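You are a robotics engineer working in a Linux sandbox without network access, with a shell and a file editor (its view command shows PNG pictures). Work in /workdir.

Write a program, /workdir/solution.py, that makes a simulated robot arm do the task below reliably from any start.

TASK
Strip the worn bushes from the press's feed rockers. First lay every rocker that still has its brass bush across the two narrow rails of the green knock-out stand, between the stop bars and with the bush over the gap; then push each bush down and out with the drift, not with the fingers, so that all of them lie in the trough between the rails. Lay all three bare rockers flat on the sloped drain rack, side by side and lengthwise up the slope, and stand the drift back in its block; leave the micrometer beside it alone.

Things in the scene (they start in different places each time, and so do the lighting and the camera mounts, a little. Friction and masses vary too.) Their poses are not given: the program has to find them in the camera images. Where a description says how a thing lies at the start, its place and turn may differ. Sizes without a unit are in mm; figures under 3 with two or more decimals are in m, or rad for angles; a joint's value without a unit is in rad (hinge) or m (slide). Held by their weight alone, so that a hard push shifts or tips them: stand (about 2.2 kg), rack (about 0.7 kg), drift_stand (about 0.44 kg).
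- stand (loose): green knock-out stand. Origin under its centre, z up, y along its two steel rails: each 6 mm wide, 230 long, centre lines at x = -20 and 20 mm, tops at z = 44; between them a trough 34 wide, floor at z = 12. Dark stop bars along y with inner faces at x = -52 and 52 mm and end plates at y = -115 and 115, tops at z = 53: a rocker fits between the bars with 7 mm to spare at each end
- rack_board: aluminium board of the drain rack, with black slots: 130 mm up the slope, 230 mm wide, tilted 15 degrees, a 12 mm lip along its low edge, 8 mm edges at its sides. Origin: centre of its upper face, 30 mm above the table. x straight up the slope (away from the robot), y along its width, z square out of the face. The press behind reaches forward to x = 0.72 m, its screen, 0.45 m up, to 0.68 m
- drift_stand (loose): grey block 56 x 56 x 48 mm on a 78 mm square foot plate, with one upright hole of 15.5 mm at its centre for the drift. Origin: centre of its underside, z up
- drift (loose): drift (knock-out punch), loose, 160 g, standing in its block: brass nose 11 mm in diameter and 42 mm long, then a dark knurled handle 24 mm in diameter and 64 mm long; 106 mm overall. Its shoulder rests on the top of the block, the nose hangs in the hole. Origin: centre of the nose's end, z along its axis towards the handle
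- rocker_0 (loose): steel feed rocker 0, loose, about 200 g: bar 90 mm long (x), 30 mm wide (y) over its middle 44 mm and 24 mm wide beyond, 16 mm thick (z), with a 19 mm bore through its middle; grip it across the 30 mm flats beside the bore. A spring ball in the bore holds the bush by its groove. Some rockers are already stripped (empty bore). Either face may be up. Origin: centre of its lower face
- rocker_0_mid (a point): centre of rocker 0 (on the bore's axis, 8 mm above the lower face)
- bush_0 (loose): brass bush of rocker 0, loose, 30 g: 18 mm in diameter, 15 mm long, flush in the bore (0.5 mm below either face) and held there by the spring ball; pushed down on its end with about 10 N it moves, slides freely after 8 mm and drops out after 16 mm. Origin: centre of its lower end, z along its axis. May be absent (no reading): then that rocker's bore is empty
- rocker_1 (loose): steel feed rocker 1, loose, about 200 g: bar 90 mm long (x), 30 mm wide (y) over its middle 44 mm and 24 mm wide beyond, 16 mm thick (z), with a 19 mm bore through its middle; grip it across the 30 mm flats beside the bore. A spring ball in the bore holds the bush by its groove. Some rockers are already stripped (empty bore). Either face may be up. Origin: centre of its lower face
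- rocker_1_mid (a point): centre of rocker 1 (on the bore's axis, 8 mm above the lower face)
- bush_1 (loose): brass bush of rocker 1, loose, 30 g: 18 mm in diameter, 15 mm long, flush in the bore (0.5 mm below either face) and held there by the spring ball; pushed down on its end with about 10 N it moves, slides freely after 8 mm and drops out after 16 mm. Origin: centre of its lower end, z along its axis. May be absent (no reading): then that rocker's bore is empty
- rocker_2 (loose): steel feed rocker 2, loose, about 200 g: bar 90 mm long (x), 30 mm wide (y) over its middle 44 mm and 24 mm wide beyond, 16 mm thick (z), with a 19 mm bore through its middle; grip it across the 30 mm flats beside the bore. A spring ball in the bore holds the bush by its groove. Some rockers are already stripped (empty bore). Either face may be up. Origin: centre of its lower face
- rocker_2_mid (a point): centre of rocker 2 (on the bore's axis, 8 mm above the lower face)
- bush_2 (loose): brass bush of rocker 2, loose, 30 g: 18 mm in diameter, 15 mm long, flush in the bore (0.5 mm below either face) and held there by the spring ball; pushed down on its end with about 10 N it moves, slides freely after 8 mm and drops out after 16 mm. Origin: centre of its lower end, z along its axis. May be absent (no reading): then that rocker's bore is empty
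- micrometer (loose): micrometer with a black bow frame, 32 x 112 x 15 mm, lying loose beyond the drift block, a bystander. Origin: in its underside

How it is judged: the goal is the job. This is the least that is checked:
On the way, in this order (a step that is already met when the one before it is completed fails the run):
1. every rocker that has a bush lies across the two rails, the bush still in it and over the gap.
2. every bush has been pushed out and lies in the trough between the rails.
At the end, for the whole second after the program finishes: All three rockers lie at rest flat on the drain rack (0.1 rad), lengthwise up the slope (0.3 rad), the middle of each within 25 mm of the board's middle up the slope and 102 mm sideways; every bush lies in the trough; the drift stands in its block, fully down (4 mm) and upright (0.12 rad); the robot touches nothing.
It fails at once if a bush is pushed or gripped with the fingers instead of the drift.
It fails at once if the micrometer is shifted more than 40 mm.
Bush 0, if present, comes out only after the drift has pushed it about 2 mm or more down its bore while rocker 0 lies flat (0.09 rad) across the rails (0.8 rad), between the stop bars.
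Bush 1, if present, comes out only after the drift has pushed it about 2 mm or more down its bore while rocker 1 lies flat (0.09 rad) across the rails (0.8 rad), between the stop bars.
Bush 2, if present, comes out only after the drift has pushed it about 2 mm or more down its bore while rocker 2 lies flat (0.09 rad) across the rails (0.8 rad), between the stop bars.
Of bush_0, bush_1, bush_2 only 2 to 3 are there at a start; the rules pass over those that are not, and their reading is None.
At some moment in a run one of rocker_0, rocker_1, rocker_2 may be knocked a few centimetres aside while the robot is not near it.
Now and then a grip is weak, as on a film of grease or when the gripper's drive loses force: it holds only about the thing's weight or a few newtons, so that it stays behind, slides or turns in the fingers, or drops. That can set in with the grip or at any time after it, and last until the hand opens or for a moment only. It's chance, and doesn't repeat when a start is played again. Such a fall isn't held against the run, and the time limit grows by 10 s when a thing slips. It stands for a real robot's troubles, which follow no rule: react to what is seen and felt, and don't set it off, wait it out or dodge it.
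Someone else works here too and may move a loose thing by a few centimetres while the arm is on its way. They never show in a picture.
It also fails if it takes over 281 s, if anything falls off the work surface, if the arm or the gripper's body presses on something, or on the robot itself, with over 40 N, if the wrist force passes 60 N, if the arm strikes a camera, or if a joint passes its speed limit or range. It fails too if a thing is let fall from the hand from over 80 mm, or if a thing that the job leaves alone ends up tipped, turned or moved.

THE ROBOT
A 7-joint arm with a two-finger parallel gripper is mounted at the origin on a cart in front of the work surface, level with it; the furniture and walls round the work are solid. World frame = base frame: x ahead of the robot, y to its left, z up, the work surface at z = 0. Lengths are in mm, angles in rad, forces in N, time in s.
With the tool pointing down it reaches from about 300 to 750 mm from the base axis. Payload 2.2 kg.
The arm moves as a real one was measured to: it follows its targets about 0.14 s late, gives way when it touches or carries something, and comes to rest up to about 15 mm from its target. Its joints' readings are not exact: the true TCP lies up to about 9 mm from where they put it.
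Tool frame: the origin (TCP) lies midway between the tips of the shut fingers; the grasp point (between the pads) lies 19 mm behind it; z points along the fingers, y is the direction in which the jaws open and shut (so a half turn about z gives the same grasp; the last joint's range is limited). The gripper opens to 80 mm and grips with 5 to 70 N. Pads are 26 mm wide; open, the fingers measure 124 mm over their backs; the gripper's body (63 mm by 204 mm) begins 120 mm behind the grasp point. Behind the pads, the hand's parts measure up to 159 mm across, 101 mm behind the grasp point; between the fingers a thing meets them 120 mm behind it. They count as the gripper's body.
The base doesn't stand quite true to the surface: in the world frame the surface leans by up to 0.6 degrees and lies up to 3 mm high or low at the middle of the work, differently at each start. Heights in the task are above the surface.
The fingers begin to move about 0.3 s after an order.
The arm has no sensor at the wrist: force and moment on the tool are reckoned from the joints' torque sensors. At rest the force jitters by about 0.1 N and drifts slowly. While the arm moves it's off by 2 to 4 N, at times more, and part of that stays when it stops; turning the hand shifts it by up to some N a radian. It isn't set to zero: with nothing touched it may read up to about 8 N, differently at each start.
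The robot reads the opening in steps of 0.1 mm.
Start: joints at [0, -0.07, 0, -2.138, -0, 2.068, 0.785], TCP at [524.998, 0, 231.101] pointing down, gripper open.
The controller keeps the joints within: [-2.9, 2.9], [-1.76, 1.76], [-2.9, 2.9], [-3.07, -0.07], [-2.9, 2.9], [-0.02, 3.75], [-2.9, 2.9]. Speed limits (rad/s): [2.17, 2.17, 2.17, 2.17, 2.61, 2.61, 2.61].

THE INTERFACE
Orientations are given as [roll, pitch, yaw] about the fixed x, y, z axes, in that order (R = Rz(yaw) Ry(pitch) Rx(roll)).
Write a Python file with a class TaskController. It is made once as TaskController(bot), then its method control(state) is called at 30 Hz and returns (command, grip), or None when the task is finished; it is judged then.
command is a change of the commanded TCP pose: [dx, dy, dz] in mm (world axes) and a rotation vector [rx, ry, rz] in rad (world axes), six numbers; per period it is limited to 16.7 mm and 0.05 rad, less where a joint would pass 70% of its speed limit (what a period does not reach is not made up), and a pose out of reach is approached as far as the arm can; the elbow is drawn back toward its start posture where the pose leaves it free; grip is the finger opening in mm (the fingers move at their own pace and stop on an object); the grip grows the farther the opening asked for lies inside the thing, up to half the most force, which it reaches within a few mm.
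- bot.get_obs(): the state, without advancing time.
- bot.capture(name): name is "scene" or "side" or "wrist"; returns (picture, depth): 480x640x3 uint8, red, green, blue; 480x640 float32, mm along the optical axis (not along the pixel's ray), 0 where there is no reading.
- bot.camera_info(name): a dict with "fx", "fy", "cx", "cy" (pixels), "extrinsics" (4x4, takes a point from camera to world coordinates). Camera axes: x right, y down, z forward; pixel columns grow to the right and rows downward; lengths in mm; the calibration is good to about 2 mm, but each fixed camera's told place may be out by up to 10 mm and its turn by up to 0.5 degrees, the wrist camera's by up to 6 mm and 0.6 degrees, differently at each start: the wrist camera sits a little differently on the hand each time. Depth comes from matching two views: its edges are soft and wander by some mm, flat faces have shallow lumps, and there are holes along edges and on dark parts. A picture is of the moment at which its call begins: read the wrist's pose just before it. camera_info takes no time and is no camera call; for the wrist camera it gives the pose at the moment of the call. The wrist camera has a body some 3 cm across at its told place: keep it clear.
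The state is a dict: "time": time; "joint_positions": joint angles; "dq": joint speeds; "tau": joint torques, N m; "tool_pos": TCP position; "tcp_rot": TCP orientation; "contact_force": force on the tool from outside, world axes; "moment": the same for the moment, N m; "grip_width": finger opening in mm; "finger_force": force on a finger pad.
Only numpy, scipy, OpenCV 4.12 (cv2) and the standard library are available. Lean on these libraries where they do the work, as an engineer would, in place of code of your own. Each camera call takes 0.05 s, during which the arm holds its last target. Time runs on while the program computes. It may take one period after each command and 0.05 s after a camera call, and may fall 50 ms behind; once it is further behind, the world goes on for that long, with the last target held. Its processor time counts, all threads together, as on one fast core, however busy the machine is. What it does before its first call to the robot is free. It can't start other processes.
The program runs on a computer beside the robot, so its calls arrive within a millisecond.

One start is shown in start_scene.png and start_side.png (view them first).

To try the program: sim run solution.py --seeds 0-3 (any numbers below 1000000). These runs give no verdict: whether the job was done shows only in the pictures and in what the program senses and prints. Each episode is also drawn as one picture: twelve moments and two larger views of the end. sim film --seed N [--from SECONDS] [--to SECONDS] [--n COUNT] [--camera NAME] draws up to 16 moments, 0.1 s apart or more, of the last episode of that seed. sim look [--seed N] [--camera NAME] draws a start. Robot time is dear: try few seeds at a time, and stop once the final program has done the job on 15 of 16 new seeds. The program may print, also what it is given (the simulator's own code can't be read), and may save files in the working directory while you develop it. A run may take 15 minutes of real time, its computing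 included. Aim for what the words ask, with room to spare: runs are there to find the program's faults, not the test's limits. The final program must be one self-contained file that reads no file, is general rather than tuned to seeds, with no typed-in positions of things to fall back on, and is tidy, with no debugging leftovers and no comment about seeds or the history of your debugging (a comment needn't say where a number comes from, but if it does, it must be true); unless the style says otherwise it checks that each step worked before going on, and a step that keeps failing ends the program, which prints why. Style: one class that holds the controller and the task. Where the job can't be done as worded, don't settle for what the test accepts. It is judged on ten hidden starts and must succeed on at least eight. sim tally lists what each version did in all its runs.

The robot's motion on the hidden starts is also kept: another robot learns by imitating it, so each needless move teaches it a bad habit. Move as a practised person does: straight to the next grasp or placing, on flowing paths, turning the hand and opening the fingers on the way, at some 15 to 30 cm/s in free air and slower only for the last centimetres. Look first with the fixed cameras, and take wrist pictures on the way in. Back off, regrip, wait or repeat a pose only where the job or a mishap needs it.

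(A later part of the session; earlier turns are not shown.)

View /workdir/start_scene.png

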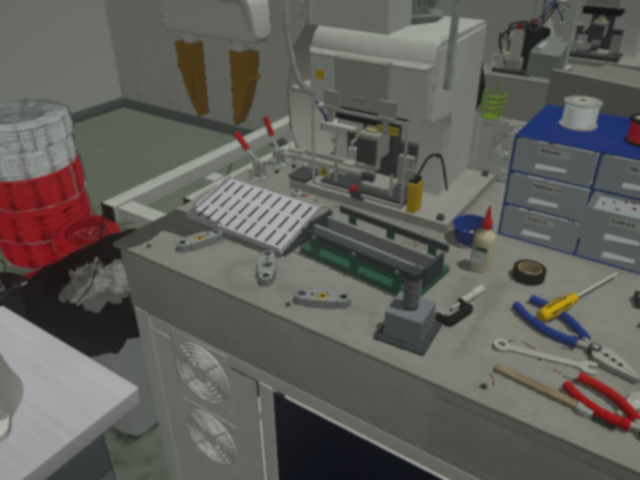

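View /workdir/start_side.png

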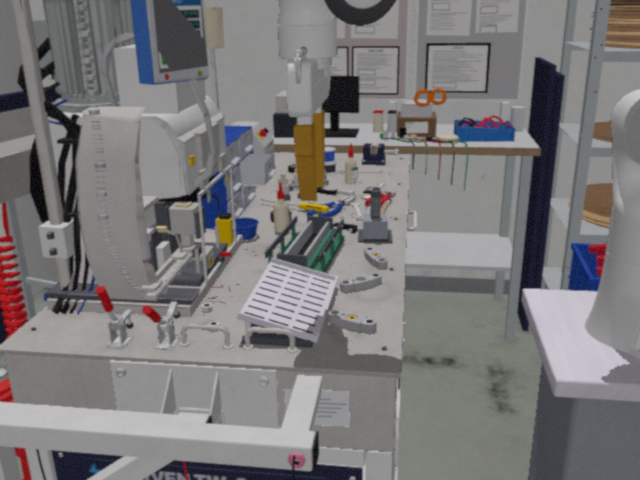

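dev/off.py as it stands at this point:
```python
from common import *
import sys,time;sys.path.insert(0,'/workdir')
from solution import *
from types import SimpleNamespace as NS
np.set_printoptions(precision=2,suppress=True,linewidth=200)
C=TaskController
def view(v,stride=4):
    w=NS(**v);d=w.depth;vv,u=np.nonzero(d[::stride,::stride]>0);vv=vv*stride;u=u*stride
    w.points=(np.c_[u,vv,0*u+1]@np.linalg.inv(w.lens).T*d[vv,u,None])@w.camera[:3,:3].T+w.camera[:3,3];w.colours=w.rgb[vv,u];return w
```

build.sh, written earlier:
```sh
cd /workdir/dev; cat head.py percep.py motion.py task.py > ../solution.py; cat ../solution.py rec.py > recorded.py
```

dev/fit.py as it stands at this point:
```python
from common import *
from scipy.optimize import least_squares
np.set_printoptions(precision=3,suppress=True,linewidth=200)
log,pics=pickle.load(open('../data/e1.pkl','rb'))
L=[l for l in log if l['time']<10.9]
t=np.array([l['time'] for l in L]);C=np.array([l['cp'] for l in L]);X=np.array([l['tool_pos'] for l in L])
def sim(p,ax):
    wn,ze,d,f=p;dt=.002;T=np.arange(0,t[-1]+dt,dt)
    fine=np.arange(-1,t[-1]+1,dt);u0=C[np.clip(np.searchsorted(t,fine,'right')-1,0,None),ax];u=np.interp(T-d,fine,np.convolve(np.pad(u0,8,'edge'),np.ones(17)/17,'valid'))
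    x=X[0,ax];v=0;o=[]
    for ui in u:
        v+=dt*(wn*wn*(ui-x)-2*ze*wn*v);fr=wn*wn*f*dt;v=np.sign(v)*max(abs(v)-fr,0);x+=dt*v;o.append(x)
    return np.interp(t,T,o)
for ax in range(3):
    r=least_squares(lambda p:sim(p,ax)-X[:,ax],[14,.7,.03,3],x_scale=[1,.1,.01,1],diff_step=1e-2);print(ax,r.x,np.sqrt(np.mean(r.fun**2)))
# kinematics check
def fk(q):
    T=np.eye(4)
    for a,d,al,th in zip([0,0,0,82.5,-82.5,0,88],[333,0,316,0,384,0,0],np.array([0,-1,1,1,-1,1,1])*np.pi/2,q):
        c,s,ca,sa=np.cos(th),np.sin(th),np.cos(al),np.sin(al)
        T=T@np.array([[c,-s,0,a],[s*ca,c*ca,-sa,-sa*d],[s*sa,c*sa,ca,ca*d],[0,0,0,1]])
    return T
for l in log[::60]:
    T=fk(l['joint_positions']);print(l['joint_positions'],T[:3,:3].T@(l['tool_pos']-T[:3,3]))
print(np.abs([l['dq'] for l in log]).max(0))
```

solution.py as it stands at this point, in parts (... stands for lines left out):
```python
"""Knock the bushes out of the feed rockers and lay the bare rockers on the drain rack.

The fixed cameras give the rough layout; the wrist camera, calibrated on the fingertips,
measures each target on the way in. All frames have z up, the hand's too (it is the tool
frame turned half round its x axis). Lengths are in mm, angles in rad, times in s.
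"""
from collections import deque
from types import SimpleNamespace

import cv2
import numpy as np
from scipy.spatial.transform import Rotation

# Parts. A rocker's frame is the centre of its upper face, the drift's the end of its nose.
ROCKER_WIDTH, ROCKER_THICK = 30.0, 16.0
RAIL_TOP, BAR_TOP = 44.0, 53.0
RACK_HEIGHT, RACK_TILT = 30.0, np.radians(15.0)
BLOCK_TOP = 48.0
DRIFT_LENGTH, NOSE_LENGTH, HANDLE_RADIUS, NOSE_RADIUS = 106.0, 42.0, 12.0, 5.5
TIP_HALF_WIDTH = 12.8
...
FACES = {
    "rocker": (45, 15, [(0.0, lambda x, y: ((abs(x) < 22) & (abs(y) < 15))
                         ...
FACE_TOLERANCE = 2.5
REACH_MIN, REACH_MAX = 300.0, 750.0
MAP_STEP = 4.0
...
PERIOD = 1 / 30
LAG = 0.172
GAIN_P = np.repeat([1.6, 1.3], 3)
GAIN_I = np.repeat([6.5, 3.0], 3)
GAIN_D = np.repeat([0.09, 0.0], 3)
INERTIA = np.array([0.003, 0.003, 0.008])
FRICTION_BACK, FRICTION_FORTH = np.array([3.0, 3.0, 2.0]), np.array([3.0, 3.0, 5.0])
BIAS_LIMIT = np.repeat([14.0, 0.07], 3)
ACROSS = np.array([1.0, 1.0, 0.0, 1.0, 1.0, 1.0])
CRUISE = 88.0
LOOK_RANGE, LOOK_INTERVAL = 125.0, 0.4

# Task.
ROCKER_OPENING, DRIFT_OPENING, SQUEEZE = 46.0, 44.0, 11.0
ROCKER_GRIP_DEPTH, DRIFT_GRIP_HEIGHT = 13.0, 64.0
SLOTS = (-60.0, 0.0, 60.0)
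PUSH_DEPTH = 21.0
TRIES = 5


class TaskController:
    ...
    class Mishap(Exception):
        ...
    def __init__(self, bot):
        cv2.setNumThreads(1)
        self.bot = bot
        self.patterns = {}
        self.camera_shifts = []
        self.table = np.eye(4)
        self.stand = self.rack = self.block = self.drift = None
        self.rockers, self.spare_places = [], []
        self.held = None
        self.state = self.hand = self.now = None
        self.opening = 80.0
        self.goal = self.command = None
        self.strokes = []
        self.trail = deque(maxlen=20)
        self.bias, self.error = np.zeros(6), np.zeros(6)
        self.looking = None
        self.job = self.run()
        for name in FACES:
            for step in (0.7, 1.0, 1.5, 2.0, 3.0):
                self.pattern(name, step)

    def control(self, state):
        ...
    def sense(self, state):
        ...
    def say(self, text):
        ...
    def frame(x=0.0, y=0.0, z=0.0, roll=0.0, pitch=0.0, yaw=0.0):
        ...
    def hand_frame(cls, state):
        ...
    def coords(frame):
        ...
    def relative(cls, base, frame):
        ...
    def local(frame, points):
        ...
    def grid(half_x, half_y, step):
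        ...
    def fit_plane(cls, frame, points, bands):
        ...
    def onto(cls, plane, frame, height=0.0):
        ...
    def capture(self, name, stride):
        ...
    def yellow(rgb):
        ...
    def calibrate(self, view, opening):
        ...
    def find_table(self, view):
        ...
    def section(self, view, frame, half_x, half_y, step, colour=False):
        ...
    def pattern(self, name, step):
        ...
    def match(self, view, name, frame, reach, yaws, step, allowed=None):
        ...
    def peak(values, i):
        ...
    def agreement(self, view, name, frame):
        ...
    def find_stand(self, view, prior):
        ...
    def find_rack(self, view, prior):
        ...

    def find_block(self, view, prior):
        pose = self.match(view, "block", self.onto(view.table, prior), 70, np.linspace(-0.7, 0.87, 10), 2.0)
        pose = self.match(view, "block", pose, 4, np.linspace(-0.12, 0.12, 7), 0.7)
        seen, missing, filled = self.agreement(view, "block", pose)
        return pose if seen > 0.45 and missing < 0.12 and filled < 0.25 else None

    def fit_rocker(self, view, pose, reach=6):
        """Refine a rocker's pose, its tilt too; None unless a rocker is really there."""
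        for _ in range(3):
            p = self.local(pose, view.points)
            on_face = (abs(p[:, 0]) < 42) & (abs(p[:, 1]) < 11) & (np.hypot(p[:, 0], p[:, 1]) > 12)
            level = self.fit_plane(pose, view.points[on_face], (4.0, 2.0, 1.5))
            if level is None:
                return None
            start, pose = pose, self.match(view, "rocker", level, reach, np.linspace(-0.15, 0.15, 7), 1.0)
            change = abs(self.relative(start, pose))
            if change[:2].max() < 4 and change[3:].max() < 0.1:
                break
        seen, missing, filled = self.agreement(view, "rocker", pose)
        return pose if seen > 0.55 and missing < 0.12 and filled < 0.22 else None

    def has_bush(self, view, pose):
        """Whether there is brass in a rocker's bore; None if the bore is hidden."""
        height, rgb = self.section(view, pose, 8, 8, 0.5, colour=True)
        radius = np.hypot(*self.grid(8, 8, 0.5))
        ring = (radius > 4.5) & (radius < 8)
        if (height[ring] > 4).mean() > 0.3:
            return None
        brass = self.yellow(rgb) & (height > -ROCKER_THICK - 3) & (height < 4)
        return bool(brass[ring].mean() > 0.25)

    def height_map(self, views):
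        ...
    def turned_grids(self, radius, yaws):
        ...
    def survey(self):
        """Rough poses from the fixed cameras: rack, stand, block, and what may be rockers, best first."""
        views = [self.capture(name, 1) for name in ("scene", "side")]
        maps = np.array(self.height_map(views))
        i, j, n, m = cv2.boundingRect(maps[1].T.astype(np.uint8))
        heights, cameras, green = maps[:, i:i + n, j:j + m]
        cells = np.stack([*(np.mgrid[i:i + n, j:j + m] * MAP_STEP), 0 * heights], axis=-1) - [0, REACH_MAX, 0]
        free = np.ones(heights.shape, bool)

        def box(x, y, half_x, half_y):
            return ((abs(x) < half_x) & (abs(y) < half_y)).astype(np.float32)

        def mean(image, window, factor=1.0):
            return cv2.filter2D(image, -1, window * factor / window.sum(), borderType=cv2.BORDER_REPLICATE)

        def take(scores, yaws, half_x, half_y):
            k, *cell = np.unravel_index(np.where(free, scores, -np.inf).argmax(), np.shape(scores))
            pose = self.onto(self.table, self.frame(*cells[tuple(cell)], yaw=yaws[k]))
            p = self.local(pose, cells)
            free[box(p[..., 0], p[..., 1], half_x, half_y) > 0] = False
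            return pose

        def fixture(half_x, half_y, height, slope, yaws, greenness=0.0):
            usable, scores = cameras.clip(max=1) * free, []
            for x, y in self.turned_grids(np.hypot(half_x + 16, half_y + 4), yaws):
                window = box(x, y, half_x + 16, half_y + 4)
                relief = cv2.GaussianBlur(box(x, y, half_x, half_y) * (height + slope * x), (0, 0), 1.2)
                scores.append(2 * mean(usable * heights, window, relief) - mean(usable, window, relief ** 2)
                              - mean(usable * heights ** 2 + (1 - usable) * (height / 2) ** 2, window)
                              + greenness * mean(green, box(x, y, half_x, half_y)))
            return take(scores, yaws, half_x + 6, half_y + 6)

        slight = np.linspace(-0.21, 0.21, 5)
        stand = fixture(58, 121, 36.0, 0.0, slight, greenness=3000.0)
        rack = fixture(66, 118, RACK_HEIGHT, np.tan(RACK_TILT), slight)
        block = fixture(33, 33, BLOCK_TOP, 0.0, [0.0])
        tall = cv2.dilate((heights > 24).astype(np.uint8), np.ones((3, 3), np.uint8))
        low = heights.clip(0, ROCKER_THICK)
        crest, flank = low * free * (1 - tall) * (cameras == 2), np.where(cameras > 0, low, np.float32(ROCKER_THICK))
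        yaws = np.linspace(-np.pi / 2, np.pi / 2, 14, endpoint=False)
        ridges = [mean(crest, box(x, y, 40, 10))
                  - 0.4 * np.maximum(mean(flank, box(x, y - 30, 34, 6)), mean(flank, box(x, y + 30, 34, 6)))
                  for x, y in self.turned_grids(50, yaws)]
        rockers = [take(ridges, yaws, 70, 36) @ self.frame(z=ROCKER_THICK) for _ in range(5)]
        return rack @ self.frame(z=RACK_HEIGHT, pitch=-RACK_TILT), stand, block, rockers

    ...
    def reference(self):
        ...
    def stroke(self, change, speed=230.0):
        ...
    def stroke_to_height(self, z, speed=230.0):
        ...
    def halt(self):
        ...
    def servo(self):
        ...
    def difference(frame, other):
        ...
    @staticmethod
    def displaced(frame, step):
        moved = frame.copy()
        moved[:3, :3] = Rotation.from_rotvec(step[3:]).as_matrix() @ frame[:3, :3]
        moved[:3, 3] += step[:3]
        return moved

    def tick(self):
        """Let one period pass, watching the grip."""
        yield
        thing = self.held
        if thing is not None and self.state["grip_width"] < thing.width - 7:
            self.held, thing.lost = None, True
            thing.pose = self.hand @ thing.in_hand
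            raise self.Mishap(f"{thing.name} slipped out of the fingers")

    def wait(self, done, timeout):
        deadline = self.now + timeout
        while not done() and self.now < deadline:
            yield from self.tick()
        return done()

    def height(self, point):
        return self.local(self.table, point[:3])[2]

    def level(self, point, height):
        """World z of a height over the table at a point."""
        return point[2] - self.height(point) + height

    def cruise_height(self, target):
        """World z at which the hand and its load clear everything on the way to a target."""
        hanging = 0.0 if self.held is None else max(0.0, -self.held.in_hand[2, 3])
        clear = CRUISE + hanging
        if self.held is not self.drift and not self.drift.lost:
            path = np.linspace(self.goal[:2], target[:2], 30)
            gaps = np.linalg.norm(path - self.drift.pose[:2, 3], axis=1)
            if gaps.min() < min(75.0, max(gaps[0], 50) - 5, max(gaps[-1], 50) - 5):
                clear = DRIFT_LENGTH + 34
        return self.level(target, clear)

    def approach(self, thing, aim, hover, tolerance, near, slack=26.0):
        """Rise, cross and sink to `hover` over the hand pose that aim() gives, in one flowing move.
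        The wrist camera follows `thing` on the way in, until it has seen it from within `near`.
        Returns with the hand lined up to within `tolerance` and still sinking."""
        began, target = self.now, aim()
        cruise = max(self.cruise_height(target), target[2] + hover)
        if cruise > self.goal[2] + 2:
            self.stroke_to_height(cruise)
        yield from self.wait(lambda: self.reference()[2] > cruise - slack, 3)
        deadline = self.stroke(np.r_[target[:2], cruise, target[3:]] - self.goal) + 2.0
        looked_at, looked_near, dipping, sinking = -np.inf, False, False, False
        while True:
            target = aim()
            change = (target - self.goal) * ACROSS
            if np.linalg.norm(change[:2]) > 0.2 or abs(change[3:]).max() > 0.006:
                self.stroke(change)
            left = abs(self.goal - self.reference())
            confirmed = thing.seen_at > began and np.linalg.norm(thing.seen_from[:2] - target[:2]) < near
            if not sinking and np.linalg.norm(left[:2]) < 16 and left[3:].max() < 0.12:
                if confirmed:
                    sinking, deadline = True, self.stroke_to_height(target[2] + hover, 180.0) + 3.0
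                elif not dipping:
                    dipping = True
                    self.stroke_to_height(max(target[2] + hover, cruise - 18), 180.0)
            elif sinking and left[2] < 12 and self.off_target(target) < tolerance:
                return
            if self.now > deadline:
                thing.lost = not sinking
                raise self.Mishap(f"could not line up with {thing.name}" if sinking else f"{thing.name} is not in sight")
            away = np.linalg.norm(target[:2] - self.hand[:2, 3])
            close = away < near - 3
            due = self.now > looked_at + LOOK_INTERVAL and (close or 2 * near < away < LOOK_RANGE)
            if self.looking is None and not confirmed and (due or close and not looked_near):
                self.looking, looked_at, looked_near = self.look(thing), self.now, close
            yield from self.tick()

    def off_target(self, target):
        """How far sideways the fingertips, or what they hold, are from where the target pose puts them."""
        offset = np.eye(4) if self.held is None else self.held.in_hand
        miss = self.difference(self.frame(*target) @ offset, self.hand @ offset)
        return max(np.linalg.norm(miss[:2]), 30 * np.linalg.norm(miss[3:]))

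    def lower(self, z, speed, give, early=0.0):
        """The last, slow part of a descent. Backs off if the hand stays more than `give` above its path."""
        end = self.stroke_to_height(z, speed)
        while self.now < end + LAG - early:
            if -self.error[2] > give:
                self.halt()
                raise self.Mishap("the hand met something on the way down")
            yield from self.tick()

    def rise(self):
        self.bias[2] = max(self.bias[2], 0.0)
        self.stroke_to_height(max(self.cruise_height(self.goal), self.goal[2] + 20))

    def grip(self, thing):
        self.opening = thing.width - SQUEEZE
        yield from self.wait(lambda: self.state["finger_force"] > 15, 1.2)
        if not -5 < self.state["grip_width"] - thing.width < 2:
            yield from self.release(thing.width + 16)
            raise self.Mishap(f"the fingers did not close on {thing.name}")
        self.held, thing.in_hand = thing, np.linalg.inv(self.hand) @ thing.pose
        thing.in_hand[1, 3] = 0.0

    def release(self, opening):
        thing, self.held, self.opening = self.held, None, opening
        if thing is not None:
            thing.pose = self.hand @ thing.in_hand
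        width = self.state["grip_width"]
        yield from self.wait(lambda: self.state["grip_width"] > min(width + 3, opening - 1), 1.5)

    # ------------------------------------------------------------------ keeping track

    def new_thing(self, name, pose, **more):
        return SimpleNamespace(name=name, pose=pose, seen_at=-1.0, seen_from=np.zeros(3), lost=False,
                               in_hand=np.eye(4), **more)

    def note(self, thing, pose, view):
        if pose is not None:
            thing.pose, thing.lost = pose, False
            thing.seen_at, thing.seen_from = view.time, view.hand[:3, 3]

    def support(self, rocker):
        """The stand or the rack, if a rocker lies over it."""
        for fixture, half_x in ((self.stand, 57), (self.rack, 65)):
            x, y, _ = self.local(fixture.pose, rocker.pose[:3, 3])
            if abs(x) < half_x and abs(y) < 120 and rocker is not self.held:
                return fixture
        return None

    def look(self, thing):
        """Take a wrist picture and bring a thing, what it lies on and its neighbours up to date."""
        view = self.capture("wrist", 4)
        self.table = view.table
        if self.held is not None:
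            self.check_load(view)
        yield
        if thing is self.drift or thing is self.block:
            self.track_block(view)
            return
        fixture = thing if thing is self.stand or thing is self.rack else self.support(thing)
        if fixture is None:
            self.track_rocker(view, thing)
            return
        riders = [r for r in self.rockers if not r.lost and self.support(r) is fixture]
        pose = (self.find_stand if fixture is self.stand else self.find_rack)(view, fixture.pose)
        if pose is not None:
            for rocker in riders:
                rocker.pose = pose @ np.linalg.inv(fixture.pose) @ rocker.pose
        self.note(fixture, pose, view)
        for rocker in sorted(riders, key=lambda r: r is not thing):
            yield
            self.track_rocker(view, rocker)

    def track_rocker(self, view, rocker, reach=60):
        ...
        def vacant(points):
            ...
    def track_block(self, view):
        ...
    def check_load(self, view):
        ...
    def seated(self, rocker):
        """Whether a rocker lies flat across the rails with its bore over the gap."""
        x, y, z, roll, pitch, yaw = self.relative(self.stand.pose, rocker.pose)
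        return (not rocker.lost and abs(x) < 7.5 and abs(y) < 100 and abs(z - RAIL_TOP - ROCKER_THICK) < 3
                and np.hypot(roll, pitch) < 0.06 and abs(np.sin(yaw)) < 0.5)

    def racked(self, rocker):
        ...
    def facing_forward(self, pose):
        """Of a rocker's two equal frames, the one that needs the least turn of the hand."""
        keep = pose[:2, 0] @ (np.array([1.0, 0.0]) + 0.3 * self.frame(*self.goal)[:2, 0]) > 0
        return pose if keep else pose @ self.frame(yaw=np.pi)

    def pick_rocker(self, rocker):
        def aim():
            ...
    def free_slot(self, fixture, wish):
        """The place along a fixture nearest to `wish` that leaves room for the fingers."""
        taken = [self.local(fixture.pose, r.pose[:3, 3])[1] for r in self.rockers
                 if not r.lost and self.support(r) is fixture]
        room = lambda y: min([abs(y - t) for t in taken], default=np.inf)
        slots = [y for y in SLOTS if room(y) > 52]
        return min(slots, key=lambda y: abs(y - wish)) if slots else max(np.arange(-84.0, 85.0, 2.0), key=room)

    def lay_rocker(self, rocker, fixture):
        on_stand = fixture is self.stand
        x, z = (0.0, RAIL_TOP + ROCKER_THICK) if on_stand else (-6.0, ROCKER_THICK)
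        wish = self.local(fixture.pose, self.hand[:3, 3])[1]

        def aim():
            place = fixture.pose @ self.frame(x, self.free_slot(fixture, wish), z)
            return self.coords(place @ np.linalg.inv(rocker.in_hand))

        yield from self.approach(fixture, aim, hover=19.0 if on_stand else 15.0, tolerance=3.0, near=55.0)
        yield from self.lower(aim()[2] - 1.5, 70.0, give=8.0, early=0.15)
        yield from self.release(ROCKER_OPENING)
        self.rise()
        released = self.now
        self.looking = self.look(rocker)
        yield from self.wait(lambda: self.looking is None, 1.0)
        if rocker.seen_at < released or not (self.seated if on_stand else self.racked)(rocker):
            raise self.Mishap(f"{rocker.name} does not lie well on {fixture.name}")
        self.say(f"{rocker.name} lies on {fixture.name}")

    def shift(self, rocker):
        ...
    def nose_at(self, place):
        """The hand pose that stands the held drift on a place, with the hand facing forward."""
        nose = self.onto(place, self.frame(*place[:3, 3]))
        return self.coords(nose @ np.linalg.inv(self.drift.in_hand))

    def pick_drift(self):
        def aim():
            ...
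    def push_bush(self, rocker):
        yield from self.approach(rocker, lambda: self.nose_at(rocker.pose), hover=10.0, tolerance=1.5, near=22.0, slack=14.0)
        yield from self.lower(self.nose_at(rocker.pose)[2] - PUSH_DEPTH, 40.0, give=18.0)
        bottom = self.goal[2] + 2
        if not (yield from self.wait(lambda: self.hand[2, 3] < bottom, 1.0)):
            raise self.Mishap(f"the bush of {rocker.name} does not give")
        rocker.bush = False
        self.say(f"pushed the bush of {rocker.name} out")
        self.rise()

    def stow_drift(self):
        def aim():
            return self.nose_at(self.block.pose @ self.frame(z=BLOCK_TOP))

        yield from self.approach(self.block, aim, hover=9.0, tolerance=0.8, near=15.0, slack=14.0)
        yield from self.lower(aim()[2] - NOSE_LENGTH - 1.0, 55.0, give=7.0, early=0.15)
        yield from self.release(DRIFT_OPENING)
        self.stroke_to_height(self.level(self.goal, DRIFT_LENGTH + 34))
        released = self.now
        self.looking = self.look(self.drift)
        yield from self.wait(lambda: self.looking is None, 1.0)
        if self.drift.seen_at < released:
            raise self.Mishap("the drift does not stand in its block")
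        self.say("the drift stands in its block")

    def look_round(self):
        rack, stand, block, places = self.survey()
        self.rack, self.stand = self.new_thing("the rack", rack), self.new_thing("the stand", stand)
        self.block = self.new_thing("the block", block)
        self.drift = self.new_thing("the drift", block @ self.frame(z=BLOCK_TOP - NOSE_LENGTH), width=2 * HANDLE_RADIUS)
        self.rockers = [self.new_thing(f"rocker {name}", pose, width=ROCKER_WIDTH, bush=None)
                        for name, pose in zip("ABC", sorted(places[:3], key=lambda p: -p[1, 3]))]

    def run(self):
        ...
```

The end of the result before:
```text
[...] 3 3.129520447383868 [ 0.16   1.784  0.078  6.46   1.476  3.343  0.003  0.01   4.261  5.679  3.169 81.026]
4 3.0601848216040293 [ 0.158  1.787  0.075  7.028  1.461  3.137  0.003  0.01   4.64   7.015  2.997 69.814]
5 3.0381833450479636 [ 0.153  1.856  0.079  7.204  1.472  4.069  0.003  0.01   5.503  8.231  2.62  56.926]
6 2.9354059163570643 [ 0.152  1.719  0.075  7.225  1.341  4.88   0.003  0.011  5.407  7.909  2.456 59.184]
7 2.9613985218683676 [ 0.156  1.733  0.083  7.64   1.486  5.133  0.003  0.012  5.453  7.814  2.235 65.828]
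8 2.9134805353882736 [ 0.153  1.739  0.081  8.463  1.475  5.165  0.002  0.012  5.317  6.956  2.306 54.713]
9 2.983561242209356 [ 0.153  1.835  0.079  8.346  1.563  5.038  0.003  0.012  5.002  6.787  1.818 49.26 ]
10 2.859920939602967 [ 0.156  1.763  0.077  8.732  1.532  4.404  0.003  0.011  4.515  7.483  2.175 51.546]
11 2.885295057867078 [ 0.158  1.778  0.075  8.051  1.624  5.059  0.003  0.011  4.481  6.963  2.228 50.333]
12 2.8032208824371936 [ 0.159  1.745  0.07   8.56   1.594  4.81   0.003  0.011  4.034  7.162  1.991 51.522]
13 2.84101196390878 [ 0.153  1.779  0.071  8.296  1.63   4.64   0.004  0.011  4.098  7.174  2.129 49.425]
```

```bash
cd /workdir/dev; python3 - <<'E'
s=open('head.py').read()
s=s.replace("from scipy.spatial.transform import Rotation","from scipy.optimize import least_squares\nfrom scipy.spatial.transform import Rotation")
s=s.replace("46.0, 44.0, 11.0","44.0, 42.0, 11.0").replace("TRIES = 5","TRIES = 6\nTIME_LIMIT = 270.0")
s=s.replace("CRUISE = 88.0","CRUISE = 88.0\nPRESS_SCREEN_X, WRIST_RADIUS, WRIST_HEIGHT = 680.0, 55.0, 430.0")
s=s.replace("        self.held = None\n","        self.held = self.finished_at = None\n")
open('head.py','w').write(s)

s=open('percep.py').read()
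s=s.replace('''    def has_bush(''','''    def fit_drift(self, points, pose, free):
        """Fit the drift's two cylinders to points by moving its handle in the `free` coordinates
        (indices into x, y, z, roll, pitch, yaw). Returns the pose and each point's distance."""
        middle = self.frame(z=DRIFT_GRIP_HEIGHT)

        def moved(values):
            change = np.zeros(6)
            change[free] = values
            return pose @ middle @ self.frame(*change) @ np.linalg.inv(middle)

        def distances(values):
            p = self.local(moved(values), points)
            radial = np.hypot(p[:, 0], p[:, 1])
            beyond = [np.array([radial - radius, np.maximum(start - p[:, 2], p[:, 2] - DRIFT_LENGTH)])
                      for radius, start in ((NOSE_RADIUS, 0.0), (HANDLE_RADIUS, NOSE_LENGTH))]
            return np.min([np.hypot(*b.clip(min=0)) + b.max(axis=0).clip(max=0) for b in beyond], axis=0)

        scale, values = np.repeat([1.0, 0.02], 3)[free], np.zeros(len(free))
        for softness in (4.0, 0.6):
            values = least_squares(distances, values, x_scale=scale, loss="cauchy", f_scale=softness,
                                   xtol=1e-2, ftol=1e-3, max_nfev=15).x
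        return moved(values), abs(distances(values))

    def has_bush(''')
s=s.replace("def fit_rocker(self, view, pose, reach=6):","def fit_rocker(self, view, pose, reach=8, least_seen=0.55):").replace("if seen > 0.55 and","if seen > least_seen and")
s=s.replace("        return rack @ self.frame(z=RACK_HEIGHT, pitch=-RACK_TILT), stand, block, rockers\n","""        rockers = [(pose, any(self.brass_near(view, pose) for view in views)) for pose in rockers]
        return rack @ self.frame(z=RACK_HEIGHT, pitch=-RACK_TILT), stand, block, rockers

    def brass_near(self, view, pose):
        near = (abs(view.points - pose[:3, 3]) < 30).all(axis=1)
        return near.any() and self.yellow(view.colours[near][None]).sum() > 5
""")
open('percep.py','w').write(s)

s=open('motion.py').read()
a=s.index("    def tick");b=s.index("    def wait")
s=s[:a]+'''    def tick(self):
        """Let one period pass, watching the grip."""
        yield
        thing, width = self.held, self.state["grip_width"]
        if thing is not None and width < thing.width - 7:
            self.held, self.looking = None, None
            thing.pose, thing.lost = self.hand @ thing.in_hand, True
            raise self.Mishap(f"{thing.name} slipped out of the fingers")
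        if thing is not None and abs(width - thing.gripped_at) > 0.7:
            thing.gripped_at, thing.stirred_at = width, self.now

'''+s[b:]
a=s.index("    def height(");b=s.index("    def off_target")
s=s[:a]+'''    def level(self, point, height):
        """World z of a height over the table at a point."""
        return point[2] - self.local(self.table, point[:3])[2] + height

    def obstacle_height(self, points, leave_out=()):
        """How high the things the program knows of reach over the table at the points."""
        top = np.zeros(points.shape[:-1])
        solids = [(self.stand, 59, 122, BAR_TOP), (self.rack, 67, 119, 12.0), (self.block, 40, 40, 6.0),
                  (self.block, 29, 29, BLOCK_TOP), (self.drift, 13, 13, DRIFT_LENGTH)]
        for thing, half_x, half_y, height in solids + [(rocker, 45, 15, 0.0) for rocker in self.rockers]:
            if not (thing.lost or thing is self.held or any(thing is other for other in leave_out)):
                x, y, _ = np.moveaxis(self.local(self.onto(self.table, thing.pose), points), -1, 0)
                surface = self.local(self.table, thing.pose[:3, 3])[2] + height + x * thing.pose[2, 0]
                top = np.maximum(top, ((abs(x) < half_x) & (abs(y) < half_y)) * surface)
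        return top

    def cruise_height(self, target):
        """World z at which the hand and its load clear everything on the way to a target."""
        hanging = 0.0
        if self.held is self.drift:
            hanging = np.linalg.norm(self.drift.in_hand[:3, 3])
        elif self.held is not None:
            hanging = 45 * abs(self.held.in_hand[2, 0])
        clear = CRUISE
        if self.held is not self.drift and not self.drift.lost:
            gaps = np.linalg.norm(np.linspace(self.goal[:2], target[:2], 30) - self.drift.pose[:2, 3], axis=1)
            if gaps.min() < min(75.0, max(gaps[0], 50) - 5, max(gaps[-1], 50) - 5):
                clear = self.local(self.table, self.drift.pose[:3, 3])[2] + DRIFT_LENGTH + 26
        return self.level(target, clear + hanging)

    def lean_allowed(self, hand):
        """Whether the wrist stays clear of the press with the hand in a pose."""
        return hand[0, 2] < max(0.05, (PRESS_SCREEN_X - WRIST_RADIUS - hand[0, 3]) / WRIST_HEIGHT)

    def set_off(self, target, cruise, slack=26.0):
        """Rise to the cruise height and, once nearly there, start across; returns the time of arrival."""
        if cruise > self.goal[2] + 2:
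            self.stroke_to_height(cruise)
        yield from self.wait(lambda: self.reference()[2] > cruise - slack, 3)
        return self.stroke(np.r_[target[:2], cruise, target[3:]] - self.goal)

    def approach(self, thing, aim, hover, tolerance, near, wanted=lambda: True):
        """Rise, cross and sink to `hover` over the hand pose that aim() gives, in one flowing move.
        The wrist camera follows `thing` on the way in, until it has seen it from within `near`.
        Returns True with the hand lined up to within `tolerance` and still sinking, or False as
        soon as what was seen makes the move no longer `wanted`."""
        began, target = self.now, aim()
        cruise = max(self.cruise_height(target), target[2] + hover)
        deadline = 2.0 + (yield from self.set_off(target, cruise, 16.0 if self.held is self.drift else 26.0))
        looked_at, looked_near, dipping, sinking = -np.inf, False, False, False
        while wanted():
            target = aim()
            change = (target - self.goal) * ACROSS
            if np.linalg.norm(change[:2]) > 0.2 or abs(change[3:]).max() > 0.006:
                self.stroke(change)
            left = abs(self.goal - self.reference())
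            confirmed = thing.seen_at > began and np.linalg.norm(thing.seen_from[:2] - target[:2]) < near
            stirred = self.held is not None and self.held.stirred_at > self.held.checked_at
            if not sinking and np.linalg.norm(left[:2]) < 16 and left[3:].max() < 0.12:
                if confirmed:
                    sinking, deadline = True, self.stroke_to_height(target[2] + hover, 180.0) + 3.0
                elif not dipping:
                    dipping = True
                    self.stroke_to_height(max(target[2] + hover, cruise - 16), 180.0)
            elif sinking and left[2] < 12 and not stirred and self.off_target(target) < tolerance:
                return True
            if self.now > deadline or thing.lost:
                thing.lost = not sinking
                raise self.Mishap(f"could not line up with {thing.name}" if sinking else f"{thing.name} is not where it was")
            away = np.linalg.norm(target[:2] - self.hand[:2, 3])
            close = away < near - 3
            due = self.now > looked_at + LOOK_INTERVAL and (close or 2 * near < away < LOOK_RANGE)
            if self.looking is None:
                if stirred or not confirmed and (due or close and not looked_near):
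                    self.looking, looked_at, looked_near = self.look(thing), self.now, close
                elif self.pushed is not None and np.linalg.norm(self.pushed.pose[:2, 3] - self.hand[:2, 3]) > 32:
                    self.looking = self.look(self.pushed)
            yield from self.tick()
        return False

'''+s[b:]
a=s.index("    def lower(")
s=s[:a]+'''    def lower(self, z, speed, give, early=0.0):
        """The last, slow part of a descent; returns `early` seconds before its end.
        Stops and returns False if the hand stays more than `give` above its path."""
        end = self.stroke_to_height(z, speed)
        while self.now < end + LAG - early:
            if -self.error[2] > give:
                self.goal, self.strokes = self.coords(self.hand) * (1 - ACROSS) + self.goal * ACROSS, []
                return False
            yield from self.tick()
        return True

    def rise(self, more=0.0):
        self.bias[2] = max(self.bias[2], 0.0)
        return self.stroke_to_height(max(self.cruise_height(self.goal) + more, self.goal[2] + 20))

    def grip(self, thing):
        opening, self.opening = self.opening, thing.width - SQUEEZE
        firm = yield from self.wait(lambda: self.state["finger_force"] > 20, 1.1)
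        width = self.state["grip_width"]
        if not firm or not -5.5 < width - thing.width < 2:
            yield from self.release(opening)
            raise self.Mishap(f"no firm grip on {thing.name}")
        yield
        self.held, thing.in_hand = thing, np.linalg.inv(self.hand) @ thing.pose
        _, _, _, _, pitch, _ = self.coords(thing.in_hand)
        thing.in_hand = self.frame(thing.in_hand[0, 3], 0.0, thing.in_hand[2, 3], pitch=pitch)
        thing.gripped_at, thing.as_gripped = self.state["grip_width"], thing.in_hand

    def release(self, opening):
        thing, self.held, self.opening = self.held, None, opening
        if thing is not None:
            thing.pose = self.hand @ thing.in_hand
        clear = min(self.state["grip_width"] + 5, opening - 1)
        yield from self.wait(lambda: self.state["grip_width"] > clear, 1.5)

'''
open('motion.py','w').write(s)
s=open('head.py').read().replace("self.held = self.finished_at = None","self.held = self.pushed = None\n        self.inspected = False");open('head.py','w').write(s)
E
cat > task.py <<'E'
    # ------------------------------------------------------------------ keeping track

    @staticmethod
    def new_thing(name, pose, **more):
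        return SimpleNamespace(name=name, pose=pose, lost=False, seen_at=-1.0, seen_from=np.zeros(3),
                               in_hand=np.eye(4), as_gripped=np.eye(4), gripped_at=0.0, stirred_at=-1.0,
                               checked_at=-1.0, **more)

    def note(self, thing, pose, view):
        if pose is not None:
            thing.pose, thing.lost = pose, False
            thing.seen_at, thing.seen_from = view.time, view.hand[:3, 3]

    def support(self, rocker):
        """The stand or the rack, if a rocker lies over it."""
        for fixture, half_x in ((self.stand, 57), (self.rack, 65)):
            x, y, _ = self.local(fixture.pose, rocker.pose[:3, 3])
            if abs(x) < half_x and abs(y) < 120 and rocker is not self.held:
                return fixture
        return None

    def seated(self, rocker):
        """Whether a rocker lies flat across the rails with its bore over the gap."""
        x, y, z, roll, pitch, yaw = self.relative(self.stand.pose, rocker.pose)
        return (not rocker.lost and abs(x) < 7.5 and abs(y) < 100 and abs(z - RAIL_TOP - ROCKER_THICK) < 3
                and np.hypot(roll, pitch) < 0.06 and abs(np.sin(yaw)) < 0.5)

    def racked(self, rocker):
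        x, y, z, roll, pitch, yaw = self.relative(self.rack.pose, rocker.pose)
        return (not rocker.lost and abs(x) < 22 and abs(y) < 95 and abs(z - ROCKER_THICK) < 3
                and np.hypot(roll, pitch) < 0.06 and abs(np.sin(yaw)) < 0.2)

    def stowed(self):
        offset = self.local(self.block.pose, self.drift.pose[:3, 3]) - [0, 0, BLOCK_TOP - NOSE_LENGTH]
        return not self.drift.lost and abs(offset).max() < 5 and self.drift.pose[2, 2] > np.cos(0.1)

    def drift_slid(self):
        x, _, z, _, pitch, _ = self.relative(self.drift.as_gripped, self.drift.in_hand)
        return np.hypot(x, z) > 6 or abs(pitch) > 0.08

    def look(self, thing):
        """Take a wrist picture and bring a thing, what it lies on and its neighbours up to date."""
        view = self.capture("wrist", 4)
        self.table = view.table
        if self.held is not None:
            self.check_load(view)
        yield
        if thing is self.drift or thing is self.block:
            self.track_block(view)
            return
        fixture = thing if thing is self.stand or thing is self.rack else self.support(thing)
        if fixture is None:
            self.track_rocker(view, thing)
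            return
        riders = [r for r in self.rockers if not r.lost and self.support(r) is fixture]
        pose = (self.find_stand if fixture is self.stand else self.find_rack)(view, fixture.pose)
        if pose is not None:
            for rocker in riders:
                rocker.pose = pose @ np.linalg.inv(fixture.pose) @ rocker.pose
        self.note(fixture, pose, view)
        for rocker in sorted(riders, key=lambda r: r is not thing):
            yield
            self.track_rocker(view, rocker)
        if self.pushed is not None and np.linalg.norm(self.pushed.pose[:2, 3] - view.hand[:2, 3]) > 30:
            self.pushed = None

    def look_and_wait(self, thing):
        yield from self.wait(lambda: self.looking is None, 1.0)
        self.looking, began = self.look(thing), self.now
        yield from self.wait(lambda: self.looking is None, 2.0)
        return thing.seen_at >= began

    def vacant(self, rocker, points):
        """Where no other rocker is known to be."""
        others = [r.pose[:3, 3] for r in self.rockers if r is not rocker and r is not self.held and not r.lost]
        return np.all([np.linalg.norm(points - p, axis=-1) > 22 for p in others] or True, axis=0)

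    def seek_rocker(self, view, rocker, start, reach):
        """The pose of a rocker whose upper face lies near a plane, within reach of that frame's origin."""
        yaws = np.linspace(-np.pi / 2, np.pi / 2, 14, endpoint=False)
        pose = self.match(view, "rocker", start, reach, yaws, 2.0, lambda p: self.vacant(rocker, p) & np.ones(p.shape[:-1], bool))
        pose = self.fit_rocker(view, pose)
        return pose if pose is not None and self.vacant(rocker, pose[:3, 3]) else None

    def resting_plane(self, view, pose, fixture):
        """A rocker's pose if it lay flat on the stand, the rack or (None) the table."""
        plane = self.rack.pose if fixture is self.rack else view.table
        return self.onto(plane, pose, ROCKER_THICK + (RAIL_TOP if fixture is self.stand else 0.0))

    def track_rocker(self, view, rocker, reach=60):
        """Find a rocker at or near its last pose; it is lost if its place is seen to be empty."""
        seen, missing, _ = self.agreement(view, "rocker", rocker.pose)
        if seen < 0.3 and missing < 0.3 and rocker.seen_at >= 0:
            return
        pose = self.fit_rocker(view, rocker.pose)
        if pose is None or not self.vacant(rocker, pose[:3, 3]):
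            pose = self.seek_rocker(view, rocker, self.resting_plane(view, rocker.pose, self.support(rocker)), reach)
        if pose is not None:
            self.note_rocker(view, rocker, pose)
        elif missing > 0.6 and self.support(rocker) is not None:
            rocker.lost = True

    def note_rocker(self, view, rocker, pose):
        for plane in (view.table, self.rack.pose):
            if plane[:3, 2] @ pose[:3, 2] > np.cos(0.055):
                pose = self.onto(plane, pose, self.local(plane, pose[:3, 3])[2])
        self.note(rocker, pose, view)
        bush = self.has_bush(view, pose)
        if bush is not None:
            rocker.bush = bush

    def track_block(self, view):
        in_block = self.held is not self.drift and self.stowed()
        self.note(self.block, self.find_block(view, self.block.pose), view)
        if self.held is not self.drift:
            pose = self.block.pose @ self.frame(z=BLOCK_TOP - NOSE_LENGTH)
            if in_block:
                self.drift.pose = pose
            pose = self.match(view, "drift", pose, 4, [0.0], 0.7)
            seen, missing, _ = self.agreement(view, "drift", pose)
            if seen > 0.4 and missing < 0.25:
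                self.note(self.drift, pose, view)

    def check_load(self, view):
        """Measure how the held thing sits in the fingers."""
        thing = self.held
        thing.checked_at = view.time
        if thing is self.drift:
            points = self.local(view.hand, view.points)
            points = points[(abs(points[:, 1]) < 4.5) & (points[:, 2] < 110)]
            p = self.local(thing.in_hand, points)
            points = points[(abs(p[:, 0]) < 40) & (p[:, 2] > 14) & (abs(p[:, 2] - NOSE_LENGTH + 8) > 14)]
            if len(points) > 30:
                pose, distances = self.fit_drift(points, thing.in_hand, [0, 2, 4])
                if (distances < 1.5).mean() > 0.55:
                    thing.in_hand = pose
        else:
            pose = view.hand @ thing.in_hand
            for pitch in (0.0, 0.3, -0.3, 0.6, -0.6):
                fitted = self.fit_rocker(view, pose @ self.frame(pitch=pitch), least_seen=0.4)
                if fitted is not None:
                    x, _, z, _, pitch, _ = self.relative(view.hand, fitted)
                    thing.in_hand = self.frame(x, 0, z, pitch=pitch if abs(pitch) > 0.03 else 0.0)
                    break

    # ------------------------------------------------------------------ rockers

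    def facing_forward(self, pose):
        """Of a rocker's two equal frames, the one that needs the least turn of the hand."""
        keep = pose[:2, 0] @ (np.array([1.0, 0.0]) + 0.3 * self.frame(*self.goal)[:2, 0]) > 0
        return pose if keep else pose @ self.frame(yaw=np.pi)

    def upright_enough(self, hand):
        """Coordinates of a hand pose, with its tilt cut back as far as the press and the wrist require."""
        pose = self.coords(hand)
        while not self.lean_allowed(self.frame(*pose)) or np.hypot(*pose[3:5]) > 0.6:
            pose[3:5] *= 0.9
        return pose

    def finger_room(self, rocker, hand):
        """How far the left and the right finger can open round a rocker, from its middle."""
        x, y = self.grid(TIP_HALF_WIDTH + 3, 60, 2.0)
        points = hand[:3, 3] + x[..., None] * hand[:3, 0] + y[..., None] * hand[:3, 1]
        leave_out = (rocker, self.support(rocker))
        above_tips = self.obstacle_height(points, leave_out) - self.local(self.table, points)[..., 2]
        thickness = np.minimum(6 + 0.45 * above_tips, 14 + 0.22 * above_tips)
        room = np.where(above_tips > 0, abs(y) - thickness - 2, np.inf)
        return np.clip([room[y > 0].min(), room[y < 0].min()], ROCKER_WIDTH / 2 + 2, ROCKER_OPENING / 2)

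    def pick_rocker(self, rocker):
        def aim():
            hand = self.facing_forward(rocker.pose) @ self.frame(z=-ROCKER_GRIP_DEPTH)
            left, right = self.finger_room(rocker, hand)
            self.opening = left + right
            return self.upright_enough(hand @ self.frame(y=(left - right) / 2))

        def wanted():
            return not (self.seated(rocker) if rocker.bush else rocker.bush is False and self.racked(rocker))

        hover = ROCKER_GRIP_DEPTH + 12 + 45 * abs(rocker.pose[2, 0])
        if not (yield from self.approach(rocker, aim, hover, tolerance=3.0, near=22.0, wanted=wanted)):
            return
        if not (yield from self.lower(aim()[2], 90.0, give=8.0, early=0.3)):
            raise self.Mishap(f"the fingers met something beside {rocker.name}")
        rocker.pose = self.facing_forward(rocker.pose)
        yield from self.grip(rocker)
        self.rise()

    def free_slot(self, fixture, wish):
        """The place along a fixture nearest to `wish` that leaves room for the fingers."""
        taken = [self.local(fixture.pose, r.pose[:3, 3])[1] for r in self.rockers
                 if not r.lost and self.support(r) is fixture]

        def room(y):
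            return min([abs(y - t) for t in taken], default=np.inf)

        slots = [y for y in SLOTS if room(y) > 52]
        return min(slots, key=lambda y: abs(y - wish)) if slots else max(np.arange(-84.0, 85.0, 2.0), key=room)

    def lay_rocker(self, rocker):
        """Lay the held rocker on the rack if it is bare, or else on the stand."""
        on_stand = rocker.bush is not False
        fixture, x, z = (self.stand, 0.0, RAIL_TOP + ROCKER_THICK) if on_stand else (self.rack, -6.0, ROCKER_THICK)
        wish = self.local(fixture.pose, self.hand[:3, 3])[1]

        def aim():
            place = fixture.pose @ self.frame(x, self.free_slot(fixture, wish), z)
            target = self.upright_enough(place @ np.linalg.inv(rocker.in_hand))
            askew = self.relative(place, self.frame(*target) @ rocker.in_hand)
            target[:3] -= place[:3, :3] @ (askew[:3] - [0, 0, 25 * abs(np.sin(askew[4]))])
            return target

        yield from self.approach(fixture, aim, hover=18.0 if on_stand else 14.0, tolerance=3.0, near=55.0)
        yield from self.lower(aim()[2] - 1.0, 70.0, give=6.0, early=0.2)
        yield from self.release(ROCKER_OPENING)
        self.rise()
        if not (yield from self.look_and_wait(rocker)):
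            rocker.lost = True
        if not (self.seated if on_stand else self.racked)(rocker):
            raise self.Mishap(f"{rocker.name} does not lie well on {fixture.name}")
        self.say(f"{rocker.name} lies on {fixture.name}")

    # ------------------------------------------------------------------ the drift

    def nose_at(self, place):
        """The hand pose that stands the held drift on a place, with the hand facing forward."""
        nose = self.onto(place, self.frame(*place[:3, 3]))
        return self.coords(nose @ np.linalg.inv(self.drift.in_hand))

    def pick_drift(self, drift):
        def aim():
            drift.pose = self.onto(drift.pose, self.frame(*drift.pose[:3, 3]))
            return self.coords(drift.pose @ self.frame(z=DRIFT_GRIP_HEIGHT))

        self.opening = DRIFT_OPENING
        yield from self.approach(drift, aim, hover=DRIFT_LENGTH - DRIFT_GRIP_HEIGHT + 14, tolerance=3.5, near=25.0)
        if not (yield from self.lower(aim()[2], 130.0, give=10.0, early=0.3)):
            raise self.Mishap("the fingers met something beside the drift")
        yield from self.grip(drift)
        self.rise()

    def push_bush(self, rocker):
        def aim():
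            return self.nose_at(rocker.pose)

        def wanted():
            return self.next_step() == (self.push_bush, rocker)

        if not (yield from self.approach(rocker, aim, hover=9.0, tolerance=1.8, near=22.0, wanted=wanted)):
            return
        bottom = aim()[2] - PUSH_DEPTH
        yield from self.lower(bottom, 45.0, give=12.0, early=0.25)
        through = yield from self.wait(lambda: self.hand[2, 3] < bottom + 2, 0.8)
        self.rise()
        if not through:
            raise self.Mishap(f"the bush of {rocker.name} does not give")
        rocker.bush, self.pushed = False, rocker
        self.drift.stirred_at = self.now
        self.say(f"pushed the drift through {rocker.name}")

    def stow_drift(self, drift):
        def aim():
            return self.nose_at(self.block.pose @ self.frame(z=BLOCK_TOP))

        def wanted():
            return self.next_step() == (self.stow_drift, drift)

        if not (yield from self.approach(self.block, aim, hover=8.0, tolerance=0.8, near=15.0, wanted=wanted)):
            return
        mouth = aim()[2]
        depth = min(NOSE_LENGTH + 0.5, np.linalg.norm(drift.in_hand[:3, 3]) - 4)
        yield from self.lower(mouth - depth, 60.0, give=5.0, early=0.2)
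        if self.hand[2, 3] > mouth - 20:
            raise self.Mishap("the drift missed the hole")
        yield from self.release(DRIFT_OPENING)
        self.rise()
        if not (yield from self.look_and_wait(drift)):
            drift.lost = True
            raise self.Mishap("the drift does not stand in its block")
        self.say("the drift stands in its block")

    # ------------------------------------------------------------------ searching

    def view_from_above(self, point):
        """Bring the wrist camera over a point, with the fingers out of its way."""
        self.opening = max(self.opening, 60.0)
        target = np.array([np.clip(point[0] - 45, 350, 600), point[1], 0, 0, 0, 0])
        arrival = yield from self.set_off(target, self.level(target, 160.0))
        yield from self.wait(lambda: self.now > arrival, 5)

    def search(self, thing):
        """Look for a lost thing: from where the hand is, then from above where it was last,
        then wherever the fixed cameras suggest."""
        self.opening = max(self.opening, ROCKER_OPENING) if self.held is None else self.opening
        clear = self.rise()
        yield from self.wait(lambda: self.now > clear - 0.2 and self.state["grip_width"] > self.opening - 20, 2)
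        if self.recognise(thing, thing.pose):
            return
        yield from self.view_from_above(thing.pose[:3, 3])
        if self.recognise(thing, thing.pose):
            return
        rack, stand, block, rockers = self.survey()
        places = [pose for t, pose in ((self.rack, rack), (self.stand, stand), (self.block, block), (self.drift, block))
                  if t is thing]
        for pose in places or [p for p, _ in rockers if self.vacant(thing, p[:3, 3])][:2] + [stand, rack]:
            yield from self.view_from_above(pose[:3, 3])
            if self.recognise(thing, pose):
                return
        raise self.Mishap(f"cannot find {thing.name}")

    def recognise(self, thing, near):
        """Take a wrist picture and search it widely for a thing."""
        view = self.capture("wrist", 3)
        self.table = view.table
        for fixture, find in ((self.stand, self.find_stand), (self.rack, self.find_rack), (self.block, self.find_block)):
            if fixture is thing or np.linalg.norm(fixture.pose[:2, 3] - view.hand[:2, 3]) < 200:
                self.note(fixture, find(view, near if fixture is thing else fixture.pose), view)
        if thing is self.drift:
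            self.track_block(view)
        elif any(thing is rocker for rocker in self.rockers):
            for other in self.rockers:
                if other is not thing and not other.lost:
                    self.track_rocker(view, other)
            for start, reach in self.rocker_planes(view, near):
                pose = self.seek_rocker(view, thing, start, reach)
                if pose is not None:
                    self.note_rocker(view, thing, pose)
                    break
        if not thing.lost:
            self.say(f"found {thing.name}")
        return not thing.lost

    def rocker_planes(self, view, near):
        """Planes in which a stray rocker's face may lie, and how far to search each: flat on a
        support, or propped up on something."""
        for fixture in (None, self.stand, self.rack):
            yield self.resting_plane(view, near, fixture), 150
        height = self.local(view.table, view.points)[:, 2]
        points = view.points[(height > 12) & (height < 100) & (self.local(view.hand, view.points)[:, 2] < -6)
                             & (np.linalg.norm(view.points[:, :2] - near[:2, 3], axis=1) < 150)]
        tree, tried = cKDTree(points), []
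        for seed in points[::25]:
            patch = points[tree.query_ball_point(seed, 8.0)]
            if len(patch) < 25 or any(np.linalg.norm(seed - p) < 15 for p in tried) or len(tried) > 25:
                continue
            _, spread, axes = np.linalg.svd(patch - patch.mean(axis=0), full_matrices=False)
            normal = axes[2] * np.sign(axes[2, 2])
            on_rack = abs(self.local(self.rack.pose, seed)[2]) < 3 and normal @ self.rack.pose[:3, 2] > 0.98
            if spread[2] / np.sqrt(len(patch)) < 0.7 and 0.6 < normal[2] < np.cos(0.05) and not on_rack:
                tried.append(seed)
                yield self.frame(*patch.mean(axis=0), -np.arcsin(normal[1]), np.arctan2(normal[0], normal[2])), 42

    # ------------------------------------------------------------------ the job

    def look_round(self):
        """Find everything with the fixed cameras, and measure what the wrist camera sees of it."""
        view = self.capture("wrist", 4)
        self.table = view.table
        rack, stand, block, places = self.survey()
        self.rack, self.stand = self.new_thing("the rack", rack), self.new_thing("the stand", stand)
        self.block = self.new_thing("the block", block)
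        self.drift = self.new_thing("the drift", block @ self.frame(z=BLOCK_TOP - NOSE_LENGTH), width=2 * HANDLE_RADIUS)
        self.note(self.rack, self.find_rack(view, rack), view)
        self.note(self.stand, self.find_stand(view, stand), view)
        places = sorted(places[:3], key=lambda p: (not p[1], -np.linalg.norm(p[0][:2, 3] - block[:2, 3])))
        self.rockers = [self.new_thing(f"rocker {name}", pose, width=ROCKER_WIDTH, bush=None)
                        for name, (pose, _) in zip("ABC", places)]
        for rocker in self.rockers:
            self.track_rocker(view, rocker, 30)

    def inspect(self, rack):
        """Draw back from the rack and see that all rockers still lie well on it."""
        began, clear = self.now, self.rise(45.0)
        yield from self.wait(lambda: self.now > clear, 3)
        yield from self.look_and_wait(rack)
        for rocker in self.rockers:
            rocker.lost = rocker.seen_at < began
        self.inspected = all(self.racked(rocker) for rocker in self.rockers)

    def next_step(self):
        """What to do now, and to which thing, given how things stand; None when the job is done."""
        unseated = [r for r in self.rockers if r.bush is None or r.bush and not self.seated(r)]
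        bushed = [r for r in reversed(self.rockers) if r.bush]
        unracked = [r for r in self.rockers if not self.racked(r)]
        lost = [t for t in (self.stand, self.rack, self.block) if t.lost]
        if self.held is None:
            lost += [t for t in (self.drift, *self.rockers) if t.lost]
        if lost:
            return self.search, lost[0]
        if self.held is self.drift:
            ready = bushed and not unseated and not self.drift_slid()
            return (self.push_bush, bushed[0]) if ready else (self.stow_drift, self.drift)
        if self.held is not None:
            return self.lay_rocker, self.held
        if unseated:
            return self.pick_rocker, unseated[0]
        if bushed:
            return self.pick_drift, self.drift
        if unracked:
            return self.pick_rocker, min(unracked, key=lambda r: np.linalg.norm(r.pose[:2, 3] - self.goal[:2]))
        return None if self.inspected else (self.inspect, self.rack)

    def run(self):
        self.look_round()
        yield
        tries = Counter()
        while (step := self.next_step()) is not None:
            action, thing = step
            tries[action.__name__, thing.name] += 1
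            if tries[action.__name__, thing.name] > TRIES or self.now > TIME_LIMIT:
                reason = "out of time" if self.now > TIME_LIMIT else "it keeps failing"
                self.say(f"giving up at {action.__name__.replace('_', ' ')} ({thing.name}): {reason}")
                return
            try:
                yield from action(thing)
            except self.Mishap as mishap:
                self.say(str(mishap))
                self.halt()
        self.say("done: all bushes are out, the rockers lie on the rack and the drift stands in its block")
E
sed -i 's/from collections import deque/from collections import Counter, deque/; s/^from scipy.spatial.transform/from scipy.spatial import cKDTree\nfrom scipy.spatial.transform/' head.py
sed -i 's/DRIFT_GRIP_HEIGHT = 13.0, 64.0/DRIFT_GRIP_HEIGHT = 13.0, 64.0/' head.py
sh build.sh; python3 -m pyflakes ../solution.py 2>/dev/null; cat > t5.py <<'E'
from off import *
class Bot:
    def get_obs(s): return s.d['st']
    def camera_info(s,n): return s.d[n][2]
    def capture(s,n): return s.d[n][:2]
for k in range(12):
    c=C(Bot());c.bot.d=load(k);r=c.control(c.bot.d['st']);r=c.control(c.bot.d['st'])
    print(k,[(r.pose[:2,3].round(),r.bush) for r in c.rockers],[b for p,b in c.survey()[3]],c.opening,c.stand.seen_at)
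L,V,N,M=run(1)
for i in (22,23,24,25,27,28,29):
    c.held=c.drift;c.drift.in_hand=c.frame(3,0,-70,pitch=.1);t=time.process_time();c.check_load(view(V[i]));print(c.coords(c.drift.in_hand),time.process_time()-t)
E
OPENBLAS_NUM_THREADS=1 python3 t5.py
```

```text
0 [(array([481.,  63.]), True), (array([ 485., -104.]), True), (array([ 449., -257.]), True)] [True, True, True, False, False] 44.0 -1.0
1 [(array([485.,  63.]), True), (array([440., -83.]), True), (array([ 479., -265.]), True)] [True, True, True, False, False] 44.0 0.0
2 [(array([500.,  43.]), True), (array([495., -97.]), True), (array([ 496., -274.]), None)] [True, True, True, False, False] 44.0 0.0
3 [(array([ 482., -110.]), True), (array([ 466., -252.]), True), (array([432.,  94.]), None)] [False, True, True, False, True] 44.0 0.0
4 [(array([466.,  34.]), True), (array([ 482., -269.]), True), (array([ 432., -102.]), None)] [True, False, True, False, False] 44.0 0.0
5 [(array([495.,   5.]), True), (array([ 492., -144.]), True), (array([ 484., -310.]), None)] [True, True, True, False, False] 44.0 -1.0
6 [(array([439.,  40.]), True), (array([ 482., -139.]), True), (array([ 497., -244.]), True)] [True, True, True, False, False] 44.0 0.0
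7 [(array([442.,  70.]), None), (array([439., -53.]), True), (array([ 468., -298.]), None)] [True, True, True, False, False] 44.0 0.0
8 [(array([451.,  -4.]), True), (array([ 442., -213.]), True), (array([ 440., -318.]), None)] [True, True, True, False, False] 44.0 0.0
9 [(array([483.,  41.]), True), (array([454., -89.]), True), (array([ 476., -274.]), None)] [True, True, False, False, False] 44.0 0.0
10 [(array([455.,  16.]), True), (array([ 468., -212.]), True), (array([ 488., -116.]), False)] [True, True, False, False, False] 44.0 0.0
11 [(array([465., -94.]), True), (array([ 488., -322.]), None), (array([428.,  41.]), False)] [True, False, True, False, False] 44.0 0.0
[ -0.11   0.   -63.6    0.    -0.01   0.  ] 0.033148632999999705
[ -0.16   0.   -63.72   0.    -0.     0.  ] 0.02808878299999762
[  3.    0.  -70.    0.    0.1   0. ] 0.031962843999998825
[  0.32   0.   -63.63   0.    -0.01   0.  ] 0.017682258000000672
[ -0.2    0.   -63.57   0.    -0.01   0.  ] 0.017968467999999405
[ -0.04   0.   -63.71   0.    -0.01   0.  ] 0.020537849000000108
[  0.7    0.   -63.51   0.    -0.01   0.  ] 0.023682051000001536
```

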